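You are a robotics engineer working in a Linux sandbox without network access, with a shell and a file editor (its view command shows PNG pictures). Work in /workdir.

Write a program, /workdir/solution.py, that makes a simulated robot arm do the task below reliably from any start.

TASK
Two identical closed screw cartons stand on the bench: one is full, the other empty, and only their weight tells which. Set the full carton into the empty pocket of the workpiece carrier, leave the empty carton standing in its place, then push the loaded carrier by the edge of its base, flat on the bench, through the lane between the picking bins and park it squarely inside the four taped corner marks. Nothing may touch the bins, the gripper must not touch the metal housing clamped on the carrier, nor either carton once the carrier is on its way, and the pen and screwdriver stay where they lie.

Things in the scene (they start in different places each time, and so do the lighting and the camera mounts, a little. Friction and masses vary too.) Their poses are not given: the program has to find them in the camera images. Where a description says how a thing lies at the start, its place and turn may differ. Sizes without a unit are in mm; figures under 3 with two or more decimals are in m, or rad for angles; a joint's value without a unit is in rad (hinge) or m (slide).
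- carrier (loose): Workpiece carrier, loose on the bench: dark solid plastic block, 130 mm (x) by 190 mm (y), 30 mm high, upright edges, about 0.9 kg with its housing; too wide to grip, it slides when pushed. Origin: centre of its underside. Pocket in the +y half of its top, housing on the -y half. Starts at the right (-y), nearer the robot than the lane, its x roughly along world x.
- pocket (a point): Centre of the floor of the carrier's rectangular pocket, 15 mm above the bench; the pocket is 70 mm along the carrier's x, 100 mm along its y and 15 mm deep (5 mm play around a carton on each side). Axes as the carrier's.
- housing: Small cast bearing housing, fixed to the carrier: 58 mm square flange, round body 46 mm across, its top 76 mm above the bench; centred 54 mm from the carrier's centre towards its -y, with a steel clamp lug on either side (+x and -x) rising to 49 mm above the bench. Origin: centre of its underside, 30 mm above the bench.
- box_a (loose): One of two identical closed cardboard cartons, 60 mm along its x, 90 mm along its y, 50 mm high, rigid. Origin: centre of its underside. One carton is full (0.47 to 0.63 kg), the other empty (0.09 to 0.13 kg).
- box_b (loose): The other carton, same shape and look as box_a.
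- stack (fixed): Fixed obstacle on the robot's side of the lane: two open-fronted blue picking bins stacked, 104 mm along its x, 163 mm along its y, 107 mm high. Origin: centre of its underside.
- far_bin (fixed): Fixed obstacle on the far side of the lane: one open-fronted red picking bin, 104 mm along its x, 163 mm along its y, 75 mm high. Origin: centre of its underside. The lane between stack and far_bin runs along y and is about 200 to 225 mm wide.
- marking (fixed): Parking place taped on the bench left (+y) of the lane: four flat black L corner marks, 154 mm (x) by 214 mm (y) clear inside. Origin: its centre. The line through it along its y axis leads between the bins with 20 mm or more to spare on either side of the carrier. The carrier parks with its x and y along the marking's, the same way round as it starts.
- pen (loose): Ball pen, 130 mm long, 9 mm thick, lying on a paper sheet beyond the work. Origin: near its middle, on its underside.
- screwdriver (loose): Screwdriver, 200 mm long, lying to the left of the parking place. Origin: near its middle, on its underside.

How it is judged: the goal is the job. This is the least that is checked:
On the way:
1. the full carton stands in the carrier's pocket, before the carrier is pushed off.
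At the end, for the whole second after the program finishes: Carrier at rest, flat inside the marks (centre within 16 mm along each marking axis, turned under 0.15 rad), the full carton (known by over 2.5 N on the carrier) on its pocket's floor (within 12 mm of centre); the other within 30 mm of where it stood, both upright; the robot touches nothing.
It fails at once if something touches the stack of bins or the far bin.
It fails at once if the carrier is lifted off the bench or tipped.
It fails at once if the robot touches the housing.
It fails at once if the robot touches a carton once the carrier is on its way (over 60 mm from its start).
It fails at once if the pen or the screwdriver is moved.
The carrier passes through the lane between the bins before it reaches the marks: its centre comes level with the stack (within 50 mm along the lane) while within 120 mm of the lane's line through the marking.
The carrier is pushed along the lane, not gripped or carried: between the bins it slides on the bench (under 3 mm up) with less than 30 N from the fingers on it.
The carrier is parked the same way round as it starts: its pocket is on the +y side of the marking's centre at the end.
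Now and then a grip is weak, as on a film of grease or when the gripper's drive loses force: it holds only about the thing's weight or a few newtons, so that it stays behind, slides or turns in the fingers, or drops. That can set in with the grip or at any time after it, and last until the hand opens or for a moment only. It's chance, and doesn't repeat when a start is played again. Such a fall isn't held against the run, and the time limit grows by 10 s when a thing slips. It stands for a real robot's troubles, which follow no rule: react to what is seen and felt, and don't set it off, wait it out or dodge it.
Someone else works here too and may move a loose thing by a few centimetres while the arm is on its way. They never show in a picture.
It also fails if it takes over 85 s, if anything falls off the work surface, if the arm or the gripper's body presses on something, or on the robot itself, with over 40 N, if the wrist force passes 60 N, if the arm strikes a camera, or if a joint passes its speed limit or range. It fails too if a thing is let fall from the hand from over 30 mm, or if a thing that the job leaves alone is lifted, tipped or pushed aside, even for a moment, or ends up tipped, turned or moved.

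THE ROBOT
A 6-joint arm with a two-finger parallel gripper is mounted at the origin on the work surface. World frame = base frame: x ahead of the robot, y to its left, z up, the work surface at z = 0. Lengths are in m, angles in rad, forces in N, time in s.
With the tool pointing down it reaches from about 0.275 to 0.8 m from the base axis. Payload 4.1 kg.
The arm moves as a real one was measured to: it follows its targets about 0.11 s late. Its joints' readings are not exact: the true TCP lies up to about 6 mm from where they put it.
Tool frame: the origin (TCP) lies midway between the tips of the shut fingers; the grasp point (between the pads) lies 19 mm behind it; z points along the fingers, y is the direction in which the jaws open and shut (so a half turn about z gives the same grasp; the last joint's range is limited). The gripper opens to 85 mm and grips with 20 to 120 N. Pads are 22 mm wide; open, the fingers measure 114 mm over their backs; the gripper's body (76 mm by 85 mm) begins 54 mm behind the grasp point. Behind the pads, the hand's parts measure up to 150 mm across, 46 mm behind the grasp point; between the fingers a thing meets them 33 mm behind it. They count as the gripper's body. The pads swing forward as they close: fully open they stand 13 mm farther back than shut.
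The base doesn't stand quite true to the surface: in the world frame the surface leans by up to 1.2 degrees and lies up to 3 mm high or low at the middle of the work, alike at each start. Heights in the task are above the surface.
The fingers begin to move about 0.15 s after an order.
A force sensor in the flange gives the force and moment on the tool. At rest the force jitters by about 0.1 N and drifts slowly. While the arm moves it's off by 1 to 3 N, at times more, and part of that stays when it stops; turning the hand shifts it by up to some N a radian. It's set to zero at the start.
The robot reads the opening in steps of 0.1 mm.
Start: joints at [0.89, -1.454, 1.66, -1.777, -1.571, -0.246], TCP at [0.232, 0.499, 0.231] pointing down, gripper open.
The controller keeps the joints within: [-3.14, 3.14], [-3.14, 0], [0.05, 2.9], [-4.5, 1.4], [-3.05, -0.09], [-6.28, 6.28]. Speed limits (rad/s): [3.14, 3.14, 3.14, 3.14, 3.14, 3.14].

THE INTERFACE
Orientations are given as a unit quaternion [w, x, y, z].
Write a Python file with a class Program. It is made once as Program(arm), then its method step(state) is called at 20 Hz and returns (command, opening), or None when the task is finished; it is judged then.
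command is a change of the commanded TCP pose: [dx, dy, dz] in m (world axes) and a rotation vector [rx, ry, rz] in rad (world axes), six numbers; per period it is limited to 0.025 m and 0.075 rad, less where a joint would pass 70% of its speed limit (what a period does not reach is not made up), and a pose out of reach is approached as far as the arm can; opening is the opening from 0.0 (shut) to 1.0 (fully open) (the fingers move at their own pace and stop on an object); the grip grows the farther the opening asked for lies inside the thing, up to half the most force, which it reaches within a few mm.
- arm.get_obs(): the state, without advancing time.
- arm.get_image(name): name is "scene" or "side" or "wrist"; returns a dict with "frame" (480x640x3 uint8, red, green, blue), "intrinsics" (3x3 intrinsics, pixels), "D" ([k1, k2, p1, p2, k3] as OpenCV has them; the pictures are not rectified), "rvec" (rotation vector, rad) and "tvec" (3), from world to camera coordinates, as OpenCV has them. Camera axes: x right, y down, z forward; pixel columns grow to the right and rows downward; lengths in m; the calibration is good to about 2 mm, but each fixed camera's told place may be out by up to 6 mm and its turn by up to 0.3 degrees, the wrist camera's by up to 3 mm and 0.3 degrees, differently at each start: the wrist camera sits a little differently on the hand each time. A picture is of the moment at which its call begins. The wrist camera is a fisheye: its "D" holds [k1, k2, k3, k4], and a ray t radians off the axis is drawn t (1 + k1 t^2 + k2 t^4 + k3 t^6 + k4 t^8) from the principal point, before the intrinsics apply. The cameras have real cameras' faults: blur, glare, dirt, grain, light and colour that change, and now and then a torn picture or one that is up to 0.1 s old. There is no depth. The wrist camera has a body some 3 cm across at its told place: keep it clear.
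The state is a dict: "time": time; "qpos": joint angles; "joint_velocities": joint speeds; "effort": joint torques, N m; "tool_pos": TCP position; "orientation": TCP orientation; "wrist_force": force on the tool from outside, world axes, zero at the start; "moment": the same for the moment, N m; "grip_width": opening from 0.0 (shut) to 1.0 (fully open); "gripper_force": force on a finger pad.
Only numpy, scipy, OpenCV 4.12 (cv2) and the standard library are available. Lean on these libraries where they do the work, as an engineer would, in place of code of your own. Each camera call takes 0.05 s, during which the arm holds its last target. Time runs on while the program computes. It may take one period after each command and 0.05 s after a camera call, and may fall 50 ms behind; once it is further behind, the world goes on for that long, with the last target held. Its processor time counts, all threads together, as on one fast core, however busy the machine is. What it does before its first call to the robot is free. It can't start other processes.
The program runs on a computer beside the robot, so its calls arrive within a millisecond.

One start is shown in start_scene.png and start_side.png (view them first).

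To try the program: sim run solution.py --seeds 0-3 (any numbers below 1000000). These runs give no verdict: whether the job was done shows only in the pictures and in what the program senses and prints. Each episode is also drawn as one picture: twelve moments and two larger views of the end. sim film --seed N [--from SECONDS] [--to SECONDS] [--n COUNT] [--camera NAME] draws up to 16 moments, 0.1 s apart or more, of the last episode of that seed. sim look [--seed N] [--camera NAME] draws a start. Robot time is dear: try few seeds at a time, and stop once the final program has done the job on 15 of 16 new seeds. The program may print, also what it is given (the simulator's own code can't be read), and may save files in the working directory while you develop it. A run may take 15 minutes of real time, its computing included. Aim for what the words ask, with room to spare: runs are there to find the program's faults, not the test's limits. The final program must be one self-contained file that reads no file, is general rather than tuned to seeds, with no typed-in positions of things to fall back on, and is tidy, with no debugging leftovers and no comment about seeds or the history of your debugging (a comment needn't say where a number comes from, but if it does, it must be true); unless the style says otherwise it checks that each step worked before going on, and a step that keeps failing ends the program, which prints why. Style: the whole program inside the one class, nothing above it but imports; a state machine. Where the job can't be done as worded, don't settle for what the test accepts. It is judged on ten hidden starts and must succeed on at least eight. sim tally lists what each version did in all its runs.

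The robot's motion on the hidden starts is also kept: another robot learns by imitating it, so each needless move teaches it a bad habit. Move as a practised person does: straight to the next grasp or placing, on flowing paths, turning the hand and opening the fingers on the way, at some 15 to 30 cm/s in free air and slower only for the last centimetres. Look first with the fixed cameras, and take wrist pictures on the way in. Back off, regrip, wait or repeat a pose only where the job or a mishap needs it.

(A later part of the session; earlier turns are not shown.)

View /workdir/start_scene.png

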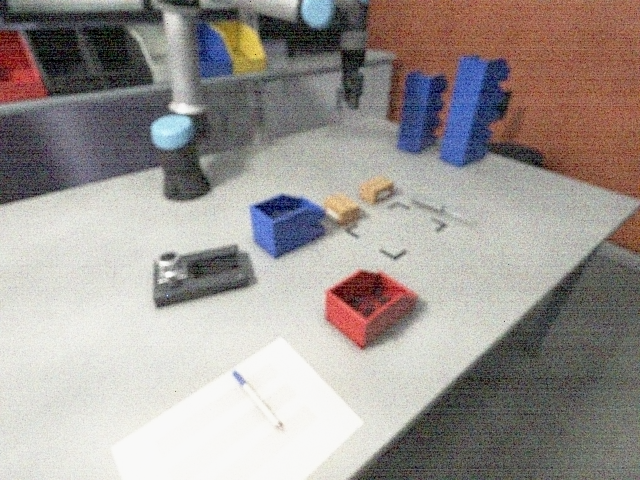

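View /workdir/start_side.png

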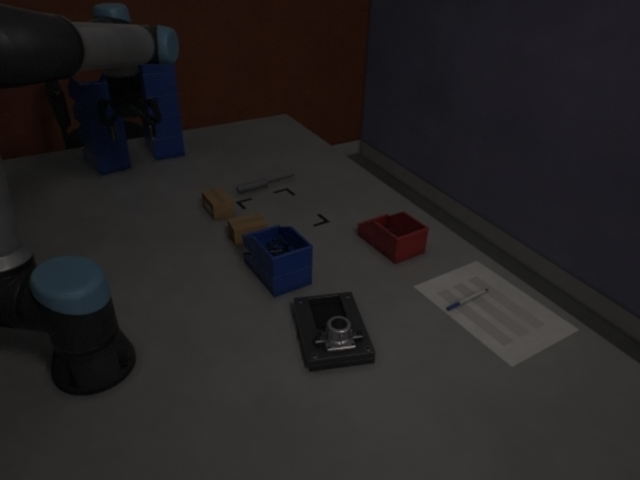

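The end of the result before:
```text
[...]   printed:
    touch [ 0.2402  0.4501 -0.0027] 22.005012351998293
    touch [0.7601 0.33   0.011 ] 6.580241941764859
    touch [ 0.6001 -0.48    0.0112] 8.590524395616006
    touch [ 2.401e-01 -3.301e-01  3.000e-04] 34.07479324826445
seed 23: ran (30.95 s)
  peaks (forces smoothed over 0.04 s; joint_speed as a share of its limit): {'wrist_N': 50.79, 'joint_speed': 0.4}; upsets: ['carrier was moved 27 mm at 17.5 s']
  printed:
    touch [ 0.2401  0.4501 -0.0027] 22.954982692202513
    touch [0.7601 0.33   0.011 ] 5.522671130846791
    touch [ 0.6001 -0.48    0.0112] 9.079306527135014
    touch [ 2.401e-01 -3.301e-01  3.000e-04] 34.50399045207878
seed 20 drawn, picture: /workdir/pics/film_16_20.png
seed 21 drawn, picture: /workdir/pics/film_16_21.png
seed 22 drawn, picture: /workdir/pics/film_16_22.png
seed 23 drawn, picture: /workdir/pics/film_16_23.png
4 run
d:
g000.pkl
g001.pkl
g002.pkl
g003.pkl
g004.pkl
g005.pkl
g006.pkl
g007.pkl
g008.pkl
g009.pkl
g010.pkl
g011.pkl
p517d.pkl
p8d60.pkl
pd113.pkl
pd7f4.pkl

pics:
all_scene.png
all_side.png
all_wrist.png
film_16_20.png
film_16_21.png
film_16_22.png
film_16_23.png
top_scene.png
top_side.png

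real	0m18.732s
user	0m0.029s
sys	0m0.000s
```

```bash
cd /workdir; cat > m3.py <<'E'
import pickle,glob,cv2,numpy as np
np.set_printoptions(precision=4,suppress=True,linewidth=160)
D=[pickle.load(open(f,'rb')) for f in sorted(glob.glob('d/p*.pkl'))]
rows=[np.hstack([d['im'][i][1]['frame'][:,:,::-1] for d in D[:3]]) for i in (0,1,2,4,5)]
cv2.imwrite('pics/w.png',np.vstack(rows))
d=D[0];L=d['log']
for i in list(range(28,100))+list(range(100,140,2)):
    o,p=L[i];print(round(o['time'],2),p,o['tool_pos'],o['wrist_force'].round(2),round(o['grip_width'],3))
def fk(q):
    dd=[.1625,0,0,.1333,.0997,.0996];a=[0,-.425,-.3922,0,0,0];al=[np.pi/2,0,0,np.pi/2,-np.pi/2,0]
    T=np.diag([-1.,-1,1,1])
    for i in range(6):
        c,s,ca,sa=np.cos(q[i]),np.sin(q[i]),np.cos(al[i]),np.sin(al[i])
        T=T@np.array([[c,-s*ca,s*sa,a[i]*c],[s,c*ca,-c*sa,a[i]*s],[0,sa,ca,dd[i]],[0,0,0,1]])
    return T
for i in (0,200,400,550):
    o=L[i][0];T=fk(o['qpos']);print(T[:3,:3].T@(o['tool_pos']-T[:3,3]),o['qpos'])
E
python3 m3.py; python3 -c "import matplotlib"
```

View /workdir/pics/w.png

```text
1.5 [0.24  0.45  0.029] [0.2401 0.4501 0.0498] [-2.05 -1.11 -0.26] 0.0
1.55 [0.24   0.45   0.0229] [0.24   0.45   0.0396] [-2.08 -0.06 -0.87] 0.0
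1.6 [0.24   0.45   0.0192] [0.2399 0.4499 0.0313] [-2.32 -0.65 -0.59] 0.0
1.65 [0.24  0.45  0.018] [0.2399 0.4498 0.0251] [-1.43 -0.52 -1.15] 0.0
1.7 [0.24  0.45  0.018] [0.2398 0.4498 0.0212] [-1.77 -0.23 -0.46] 0.0
1.75 [0.24  0.45  0.018] [0.2399 0.4498 0.0193] [-1.99 -0.8   0.5 ] 0.0
1.8 [0.24  0.45  0.018] [0.2399 0.4499 0.0184] [-1.62 -0.16  0.15] 0.0
1.85 [0.24  0.45  0.018] [0.2399 0.4499 0.0181] [-2.14 -0.78  0.51] 0.0
1.9 [0.24  0.45  0.018] [0.24  0.45  0.018] [-2.31 -0.63  0.75] 0.0
1.95 [0.24  0.45  0.018] [0.24  0.45  0.018] [-2.06 -0.19  0.64] 0.0
2.0 [0.24   0.45   0.0174] [0.24  0.45  0.018] [-2.29 -0.61  0.86] 0.0
2.05 [0.24   0.45   0.0168] [0.24   0.45   0.0178] [-2.   -0.24  0.8 ] 0.0
2.1 [0.24   0.45   0.0162] [0.24   0.45   0.0174] [-2.14 -0.26  0.84] 0.0
2.15 [0.24   0.45   0.0156] [0.24   0.45   0.0168] [-2.15 -0.53  0.72] 0.0
2.2 [0.24  0.45  0.015] [0.24   0.45   0.0163] [-1.84 -0.61  0.66] 0.0
2.25 [0.24   0.45   0.0144] [0.24   0.45   0.0157] [-1.71 -0.64  0.86] 0.0
2.3 [0.24   0.45   0.0138] [0.24   0.45   0.0151] [-1.9  -0.88  0.68] 0.0
2.35 [0.24   0.45   0.0132] [0.24   0.45   0.0145] [-2.24 -0.89  0.52] 0.0
2.4 [0.24   0.45   0.0126] [0.24   0.45   0.0139] [-2.29 -0.39  0.83] 0.0
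2.45 [0.24  0.45  0.012] [0.24   0.45   0.0133] [-1.85 -0.47  0.85] 0.0
2.5 [0.24   0.45   0.0114] [0.24   0.45   0.0127] [-2.24 -0.74  0.61] 0.0
2.55 [0.24   0.45   0.0108] [0.24   0.45   0.0121] [-2.47 -0.17  0.5 ] 0.0
2.6 [0.24   0.45   0.0102] [0.24   0.45   0.0115] [-2.92 -0.42  0.33] 0.0
2.65 [0.24   0.45   0.0096] [0.24   0.45   0.0109] [-1.81 -0.43 -0.09] 0.0
2.7 [0.24  0.45  0.009] [0.24   0.45   0.0103] [-1.8 -0.3  0.4] 0.0
2.75 [0.24   0.45   0.0084] [0.24   0.45   0.0097] [-1.54 -0.73  0.75] 0.0
2.8 [0.24   0.45   0.0078] [0.24   0.45   0.0091] [-1.79 -0.    0.56] 0.0
2.85 [0.24   0.45   0.0072] [0.24   0.45   0.0085] [-1.7  -0.29  0.76] 0.0
2.9 [0.24   0.45   0.0066] [0.24   0.45   0.0079] [-1.58 -0.42  0.51] 0.0
2.95 [0.24  0.45  0.006] [0.24   0.45   0.0073] [-1.36 -0.5   0.92] 0.0
3.0 [0.24   0.45   0.0054] [0.24   0.45   0.0067] [-1.55 -0.85  0.86] 0.0
3.05 [0.24   0.45   0.0048] [0.24   0.45   0.0061] [-1.18 -0.81  1.05] 0.0
3.1 [0.24   0.45   0.0042] [0.24   0.45   0.0055] [-1.81 -0.48  1.4 ] 0.0
3.15 [0.24   0.45   0.0036] [0.24   0.45   0.0049] [-1.78 -0.61  1.23] 0.0
3.2 [0.24  0.45  0.003] [0.24   0.45   0.0043] [-2.32 -0.61  0.64] 0.0
3.25 [0.24   0.45   0.0024] [0.24   0.45   0.0037] [-1.57 -0.39  0.66] 0.0
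3.3 [0.24   0.45   0.0018] [0.24   0.45   0.0031] [-1.31 -0.95  0.8 ] 0.0
3.35 [0.24   0.45   0.0012] [0.24   0.45   0.0025] [-1.49 -0.5   1.2 ] 0.0
3.4 [0.24   0.45   0.0006] [0.24   0.45   0.0019] [-1.61 -0.65  1.05] 0.0
3.45 [ 0.24  0.45 -0.  ] [0.24   0.45   0.0013] [-1.25 -0.71  1.02] 0.0
3.5 [ 0.24    0.45   -0.0006] [0.24   0.45   0.0007] [-1.89 -1.02  0.97] 0.0
3.55 [ 0.24    0.45   -0.0012] [0.24   0.45   0.0001] [-2.37 -0.45  0.52] 0.0
3.6 [ 0.24    0.45   -0.0018] [ 0.24    0.45   -0.0005] [-1.31 -0.82  0.87] 0.0
3.65 [ 0.24    0.45   -0.0024] [ 0.24    0.45   -0.0011] [-1.51 -0.7   0.97] 0.0
3.7 [ 0.24   0.45  -0.003] [ 0.24    0.45   -0.0017] [-1.35 -0.86  1.08] 0.0
3.75 [ 0.24    0.45   -0.0036] [ 0.24    0.45   -0.0023] [-1.34 -1.25  0.97] 0.0
3.8 [ 0.24    0.45   -0.0042] [ 0.2401  0.4501 -0.0027] [-7.53 -9.64 23.71] -0.0
3.85 [ 0.24    0.45   -0.0032] [ 0.2402  0.4501 -0.0027] [-12.16 -15.01  35.89] -0.0
3.9 [ 0.24    0.45   -0.0001] [ 0.2401  0.4501 -0.0026] [-7.86 -8.98 17.68] -0.0
3.95 [0.24  0.45  0.005] [ 0.2399  0.45   -0.0018] [-1.77 -1.15  0.05] -0.0
4.0 [0.24  0.45  0.012] [0.2399 0.4498 0.0009] [-1.61 -0.78 -1.28] 0.0
4.05 [0.24   0.45   0.0207] [0.2398 0.4498 0.0056] [-1.12 -0.21 -1.03] 0.0
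4.1 [0.24  0.45  0.031] [0.2399 0.4498 0.0122] [-1.22 -0.45 -1.11] 0.0
4.15 [0.24   0.45   0.0427] [0.2399 0.4499 0.0206] [-1.6  -1.52 -1.08] 0.0
4.2 [0.24   0.45   0.0555] [0.24   0.4499 0.0305] [-1.51 -1.23 -0.75] 0.0
4.25 [0.24   0.45   0.0691] [0.24   0.45   0.0418] [-0.9  -0.96  0.17] 0.0
4.3 [0.24   0.45   0.0834] [0.2401 0.4501 0.0543] [-1.99 -0.4  -1.09] 0.0
4.35 [0.24   0.45   0.0979] [0.2402 0.4502 0.0677] [-1.31  0.01 -0.8 ] 0.0
4.4 [0.24   0.45   0.1124] [0.2402 0.4502 0.0816] [-0.53 -0.82  0.06] 0.0
4.45 [0.24   0.45   0.1267] [0.2403 0.4503 0.0959] [-1.53 -0.34 -0.04] 0.0
4.5 [0.24   0.45   0.1403] [0.2403 0.4503 0.1103] [-1.34 -0.79  0.6 ] 0.0
4.55 [0.24   0.45   0.1531] [0.2403 0.4504 0.1244] [-1.11  0.91  1.41] 0.0
4.6 [0.24   0.45   0.1648] [0.2403 0.4504 0.138 ] [-1.21 -0.43 -0.28] 0.0
4.65 [0.24   0.45   0.1751] [0.2403 0.4504 0.1507] [-2.04  0.41  0.83] 0.0
4.7 [0.24   0.45   0.1838] [0.2403 0.4504 0.1624] [-1.44 -0.72  1.2 ] 0.0
4.75 [0.24   0.45   0.1908] [0.2403 0.4503 0.1727] [-1.6  -0.4   1.38] 0.0
4.8 [0.24   0.45   0.1959] [0.2403 0.4503 0.1816] [-0.62  0.26  1.82] 0.0
4.85 [0.24  0.45  0.199] [0.2402 0.4503 0.1887] [-1.4  -0.52  0.96] 0.0
4.9 [0.24 0.45 0.2 ] [0.2402 0.4502 0.194 ] [-2.15 -0.69  0.85] 0.0
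4.95 [0.2408 0.4494 0.2   ] [0.2402 0.4502 0.1973] [-2.02 -0.23  1.03] 0.0
5.0 [0.2433 0.4478 0.2   ] [0.2405 0.4499 0.199 ] [-2.67 -0.58  0.5 ] 0.0
5.05 [0.2475 0.445  0.2   ] [0.2416 0.449  0.1996] [-2.68 -0.3   0.84] 0.0
5.1 [0.2531 0.4413 0.2   ] [0.2441 0.4473 0.1999] [-2.41  0.44  0.5 ] 0.069
5.2 [0.2686 0.431  0.2   ] [0.2534 0.4411 0.2   ] [-3.32 -0.    0.7 ] 0.243
5.3 [0.2886 0.4176 0.2   ] [0.2684 0.4312 0.2   ] [-2.44 -0.29  1.46] 0.419
5.4 [0.3117 0.4022 0.2   ] [0.2879 0.4183 0.2   ] [-2.89 -0.97  0.14] 0.593
5.5 [0.3361 0.3859 0.2   ] [0.3106 0.4033 0.2   ] [-2.25 -0.13  0.48] 0.764
5.6 [0.3601 0.3699 0.2   ] [0.3347 0.3873 0.2   ] [-3.02 -0.47  0.3 ] 0.924
5.7 [0.3819 0.3554 0.2   ] [0.3584 0.3715 0.2   ] [-3.14 -0.61  0.45] 1.0
5.8 [0.3998 0.3435 0.2   ] [0.38  0.357 0.2  ] [-1.48 -0.55  0.13] 1.0
5.9 [0.4125 0.335  0.2   ] [0.3979 0.3449 0.2   ] [-1.83 -1.11  1.06] 1.0
6.0 [0.4192 0.3306 0.2   ] [0.4108 0.3362 0.2   ] [-1.3  -0.6   0.33] 1.0
6.1 [0.42 0.33 0.2 ] [0.4177 0.3315 0.2   ] [-1.44 -0.33  0.25] 1.0
6.2 [0.42 0.33 0.2 ] [0.4196 0.3302 0.1999] [-1.49 -0.7   0.43] 1.0
6.3 [0.42 0.33 0.2 ] [0.42 0.33 0.2 ] [-2.25 -0.29  1.14] 1.0
6.45 [0.4212 0.3296 0.2   ] [0.42 0.33 0.2 ] [-2.44 -0.55  0.83] 1.0
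6.55 [0.4307 0.3267 0.2   ] [0.4222 0.3293 0.2   ] [-3.   -0.69  0.32] 1.0
6.65 [0.4486 0.3211 0.2   ] [0.4314 0.3266 0.2001] [-2.85  0.4   0.13] 1.0
6.75 [0.4726 0.3136 0.2   ] [0.4485 0.3213 0.2002] [-3.11  0.56  0.38] 1.0
6.85 [0.5   0.305 0.2  ] [0.4717 0.3142 0.2002] [-2.13 -1.09  0.42] 1.0
6.95 [0.5274 0.2964 0.2   ] [0.4984 0.3059 0.2002] [-3.25 -0.92  1.07] 1.0
7.05 [0.5514 0.2889 0.2   ] [0.5252 0.2974 0.2002] [-2.42 -0.9   1.69] 1.0
[-0.0007 -0.0003  0.1733] [ 0.8899 -1.4535  1.66   -1.7773 -1.5708 -0.2461]
[ 0.     -0.0007  0.1733] [ 0.0886 -1.0816  1.2218 -1.711  -1.5708 -1.4822]
[ 0.0006 -0.0004  0.1733] [-0.8384 -1.0449  1.2412 -1.7671 -1.5708 -2.4091]
[ 0.0007 -0.      0.1731] [-1.2766 -1.4803  2.3694 -2.4599 -1.5708 -2.8474]
Traceback (most recent call last):
  File "<string>", line 1, in <module>
    import matplotlib
ModuleNotFoundError: No module named 'matplotlib'
```

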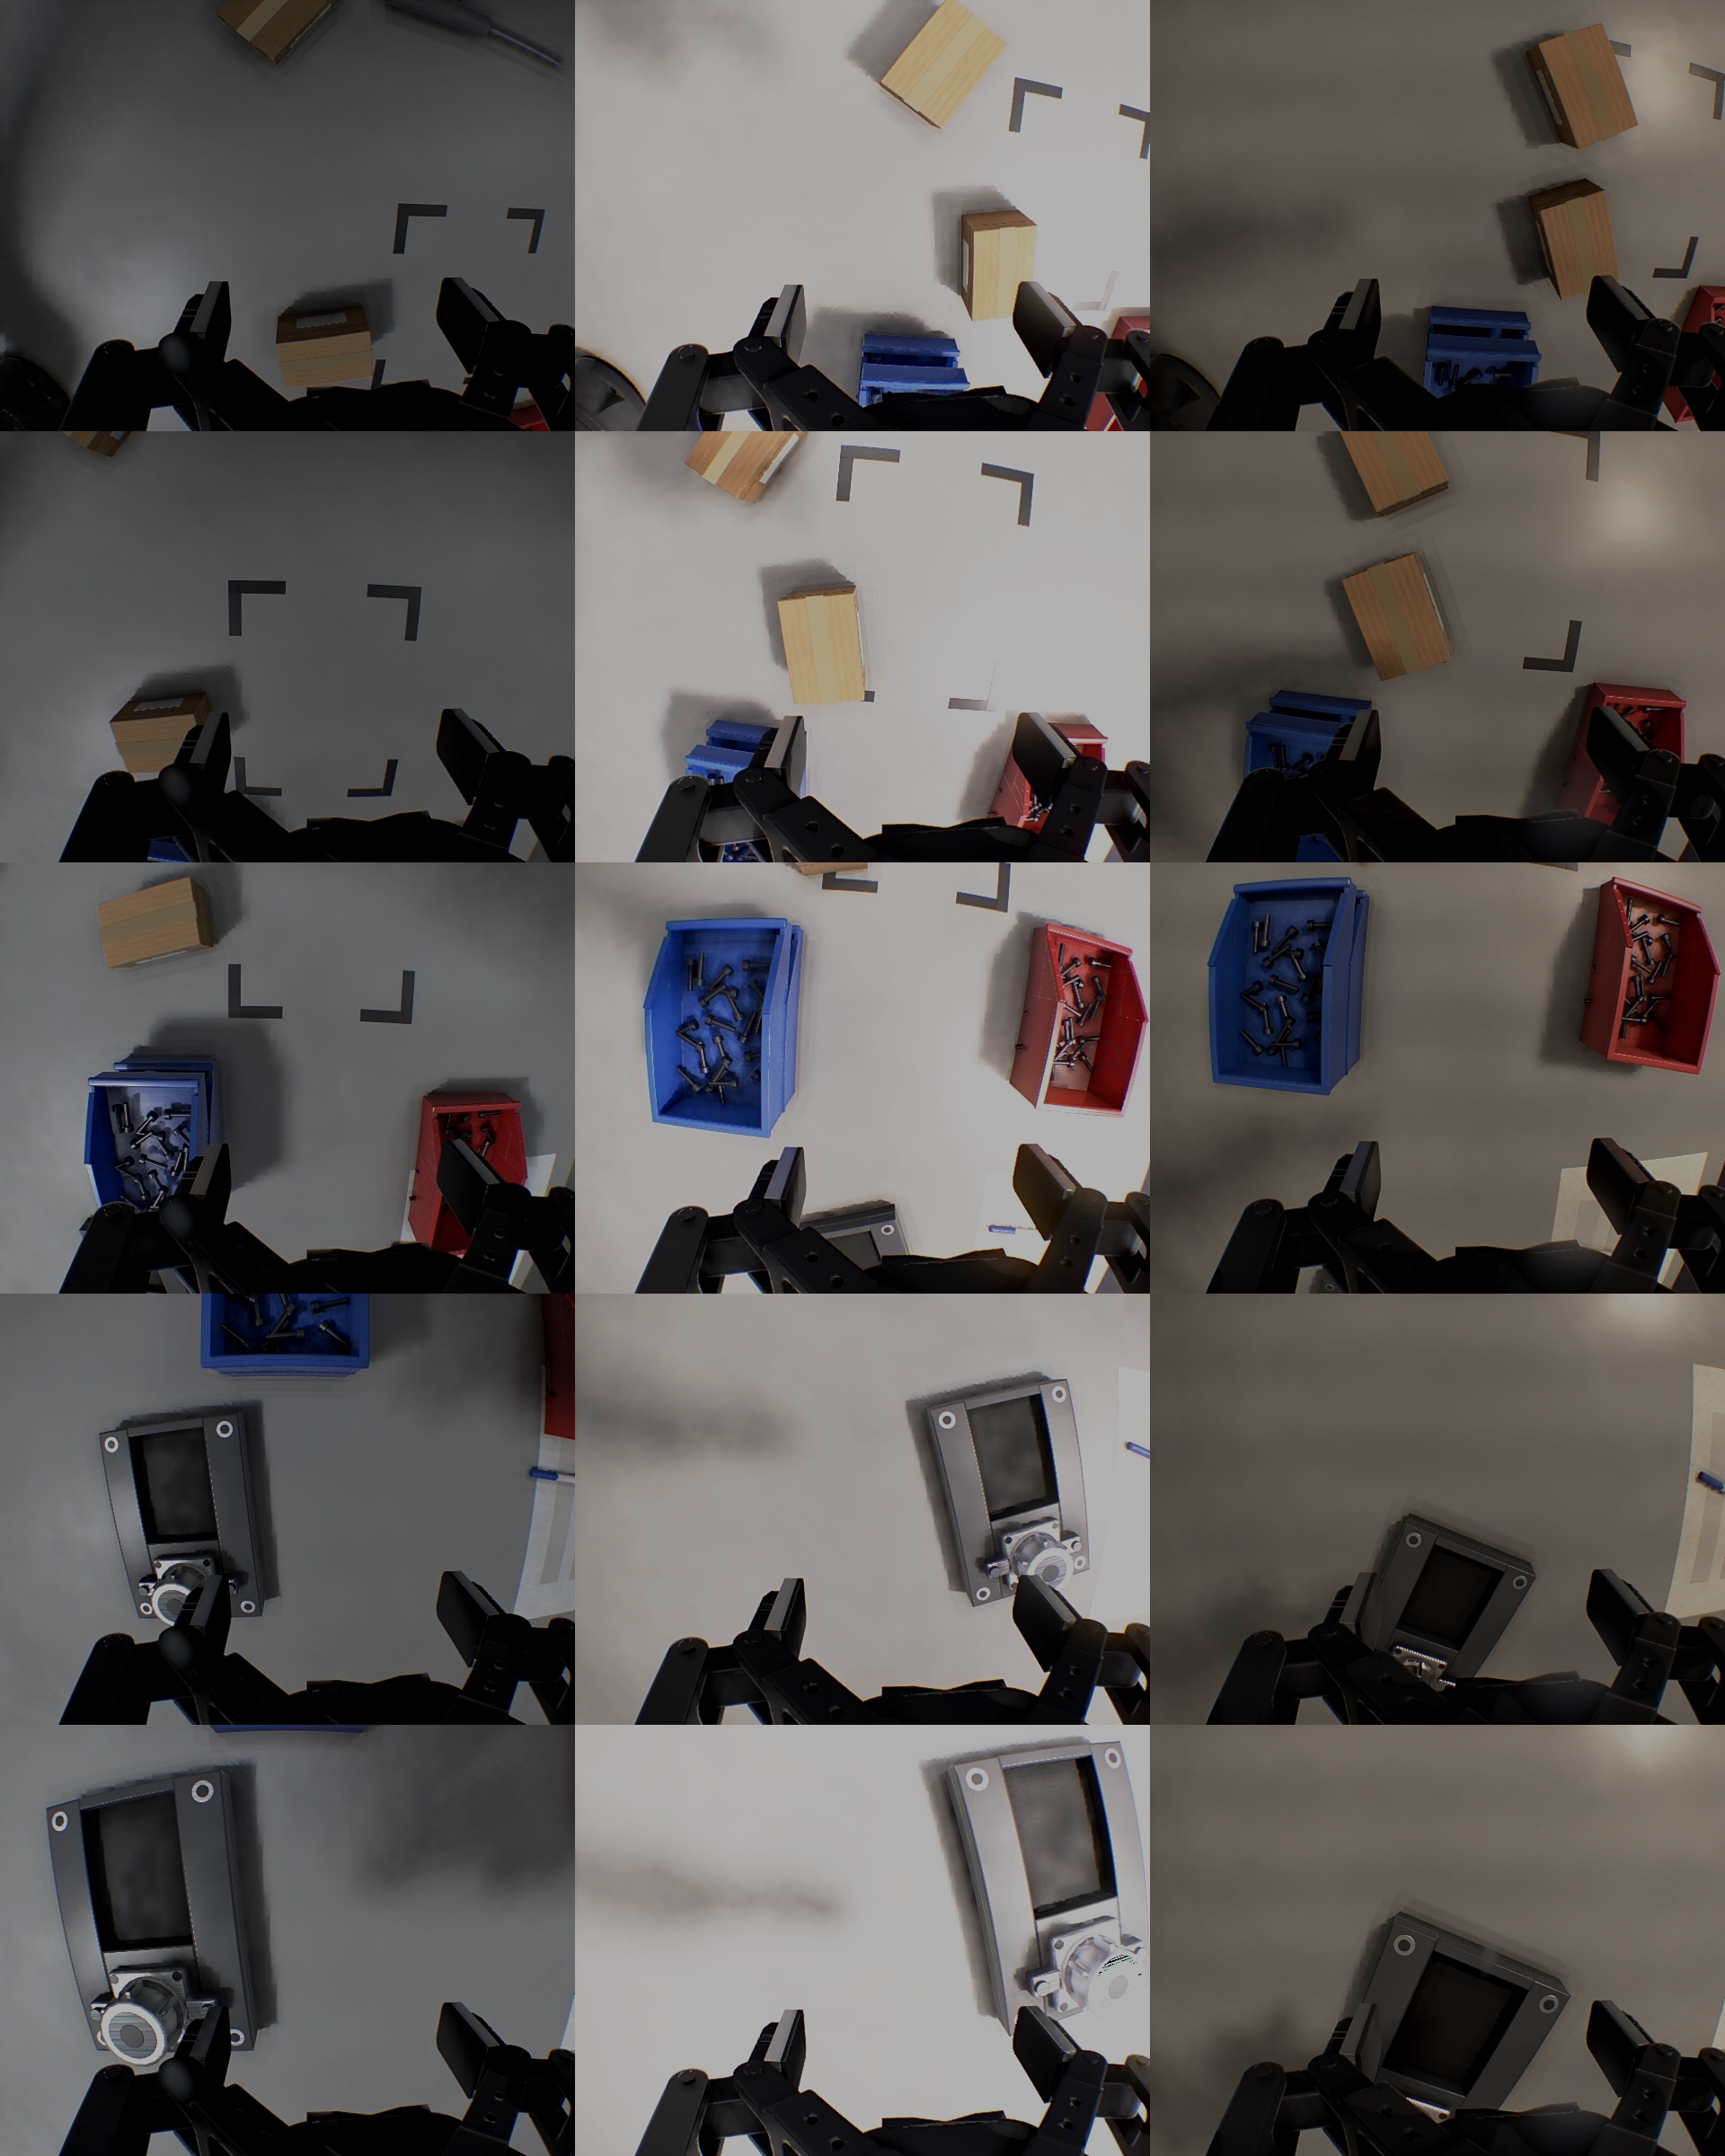

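```bash
cd /workdir; cat > m4.py <<'E'
import pickle,glob,cv2,numpy as np
np.set_printoptions(precision=4,suppress=True,linewidth=160)
D=[pickle.load(open(f,'rb')) for f in sorted(glob.glob('d/p*.pkl'))]
T=np.array(D[0]['touch']);A=np.c_[T[:,:2],np.ones(4)];pl=np.linalg.lstsq(A,T[:,2],rcond=None)[0];print(pl,A@pl-T[:,2])
for d in D[:1]:
  for o,p in d['log']:
    if 17.4<o['time']<17.7: print(o['time'],o['tool_pos'])
def top(im,c,z,yaw=0,w=.15,res=.0005):
    g=np.arange(-w,w,res);U,V=np.meshgrid(g,-g);X=c[0]+U*np.cos(yaw)-V*np.sin(yaw);Y=c[1]+U*np.sin(yaw)+V*np.cos(yaw)
    P=np.stack([X,Y,z+pl[0]*X+pl[1]*Y+pl[2]],-1).reshape(-1,1,3)
    u=cv2.fisheye.projectPoints(P,im['rvec'],im['tvec'],im['intrinsics'],im['D'])[0].reshape(*X.shape,2).astype(np.float32)
    o=cv2.remap(im['frame'][:,:,::-1].copy(),u,None,cv2.INTER_CUBIC)
    o=(255*(o/255.)**.6).astype(np.uint8)
    for k in range(0,600,100):
        o[k,::4]=(0,255,0);o[::4,k]=(0,255,0)
    return o
ims=[top(D[0]['im'][5][1],(.41,-.25),.03,.2),top(D[0]['im'][5][1],(.41,-.25),.076,.2),top(D[0]['im'][1][1],(.59,.27),0),
top(D[1]['im'][2][1],(.45,.07),.107),top(D[1]['im'][2][1],(.75,.07),.075),top(D[2]['im'][2][1],(.45,.07),.107)]
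cv2.imwrite('pics/w.png',np.vstack([np.hstack(ims[:3]),np.hstack(ims[3:])]))
G=[pickle.load(open(f,'rb')) for f in sorted(glob.glob('d/g*.pkl'))]
cv2.imwrite('pics/w2.png',cv2.resize(G[3]['side']['frame'][200:320,230:470,::-1],None,fx=6,fy=6,interpolation=cv2.INTER_CUBIC))
E
python3 m4.py
```

View /workdir/pics/w.png

View /workdir/pics/w2.png

```text
[ 0.0262 -0.0046 -0.0071] [-0.0003  0.0003 -0.0004  0.0004]
17.45 [ 0.4466 -0.0726  0.2231]
17.5 [ 0.448  -0.0872  0.2208]
17.55 [ 0.4493 -0.1015  0.2186]
17.6 [ 0.4506 -0.1155  0.2164]
17.65 [ 0.4518 -0.129   0.2142]
```

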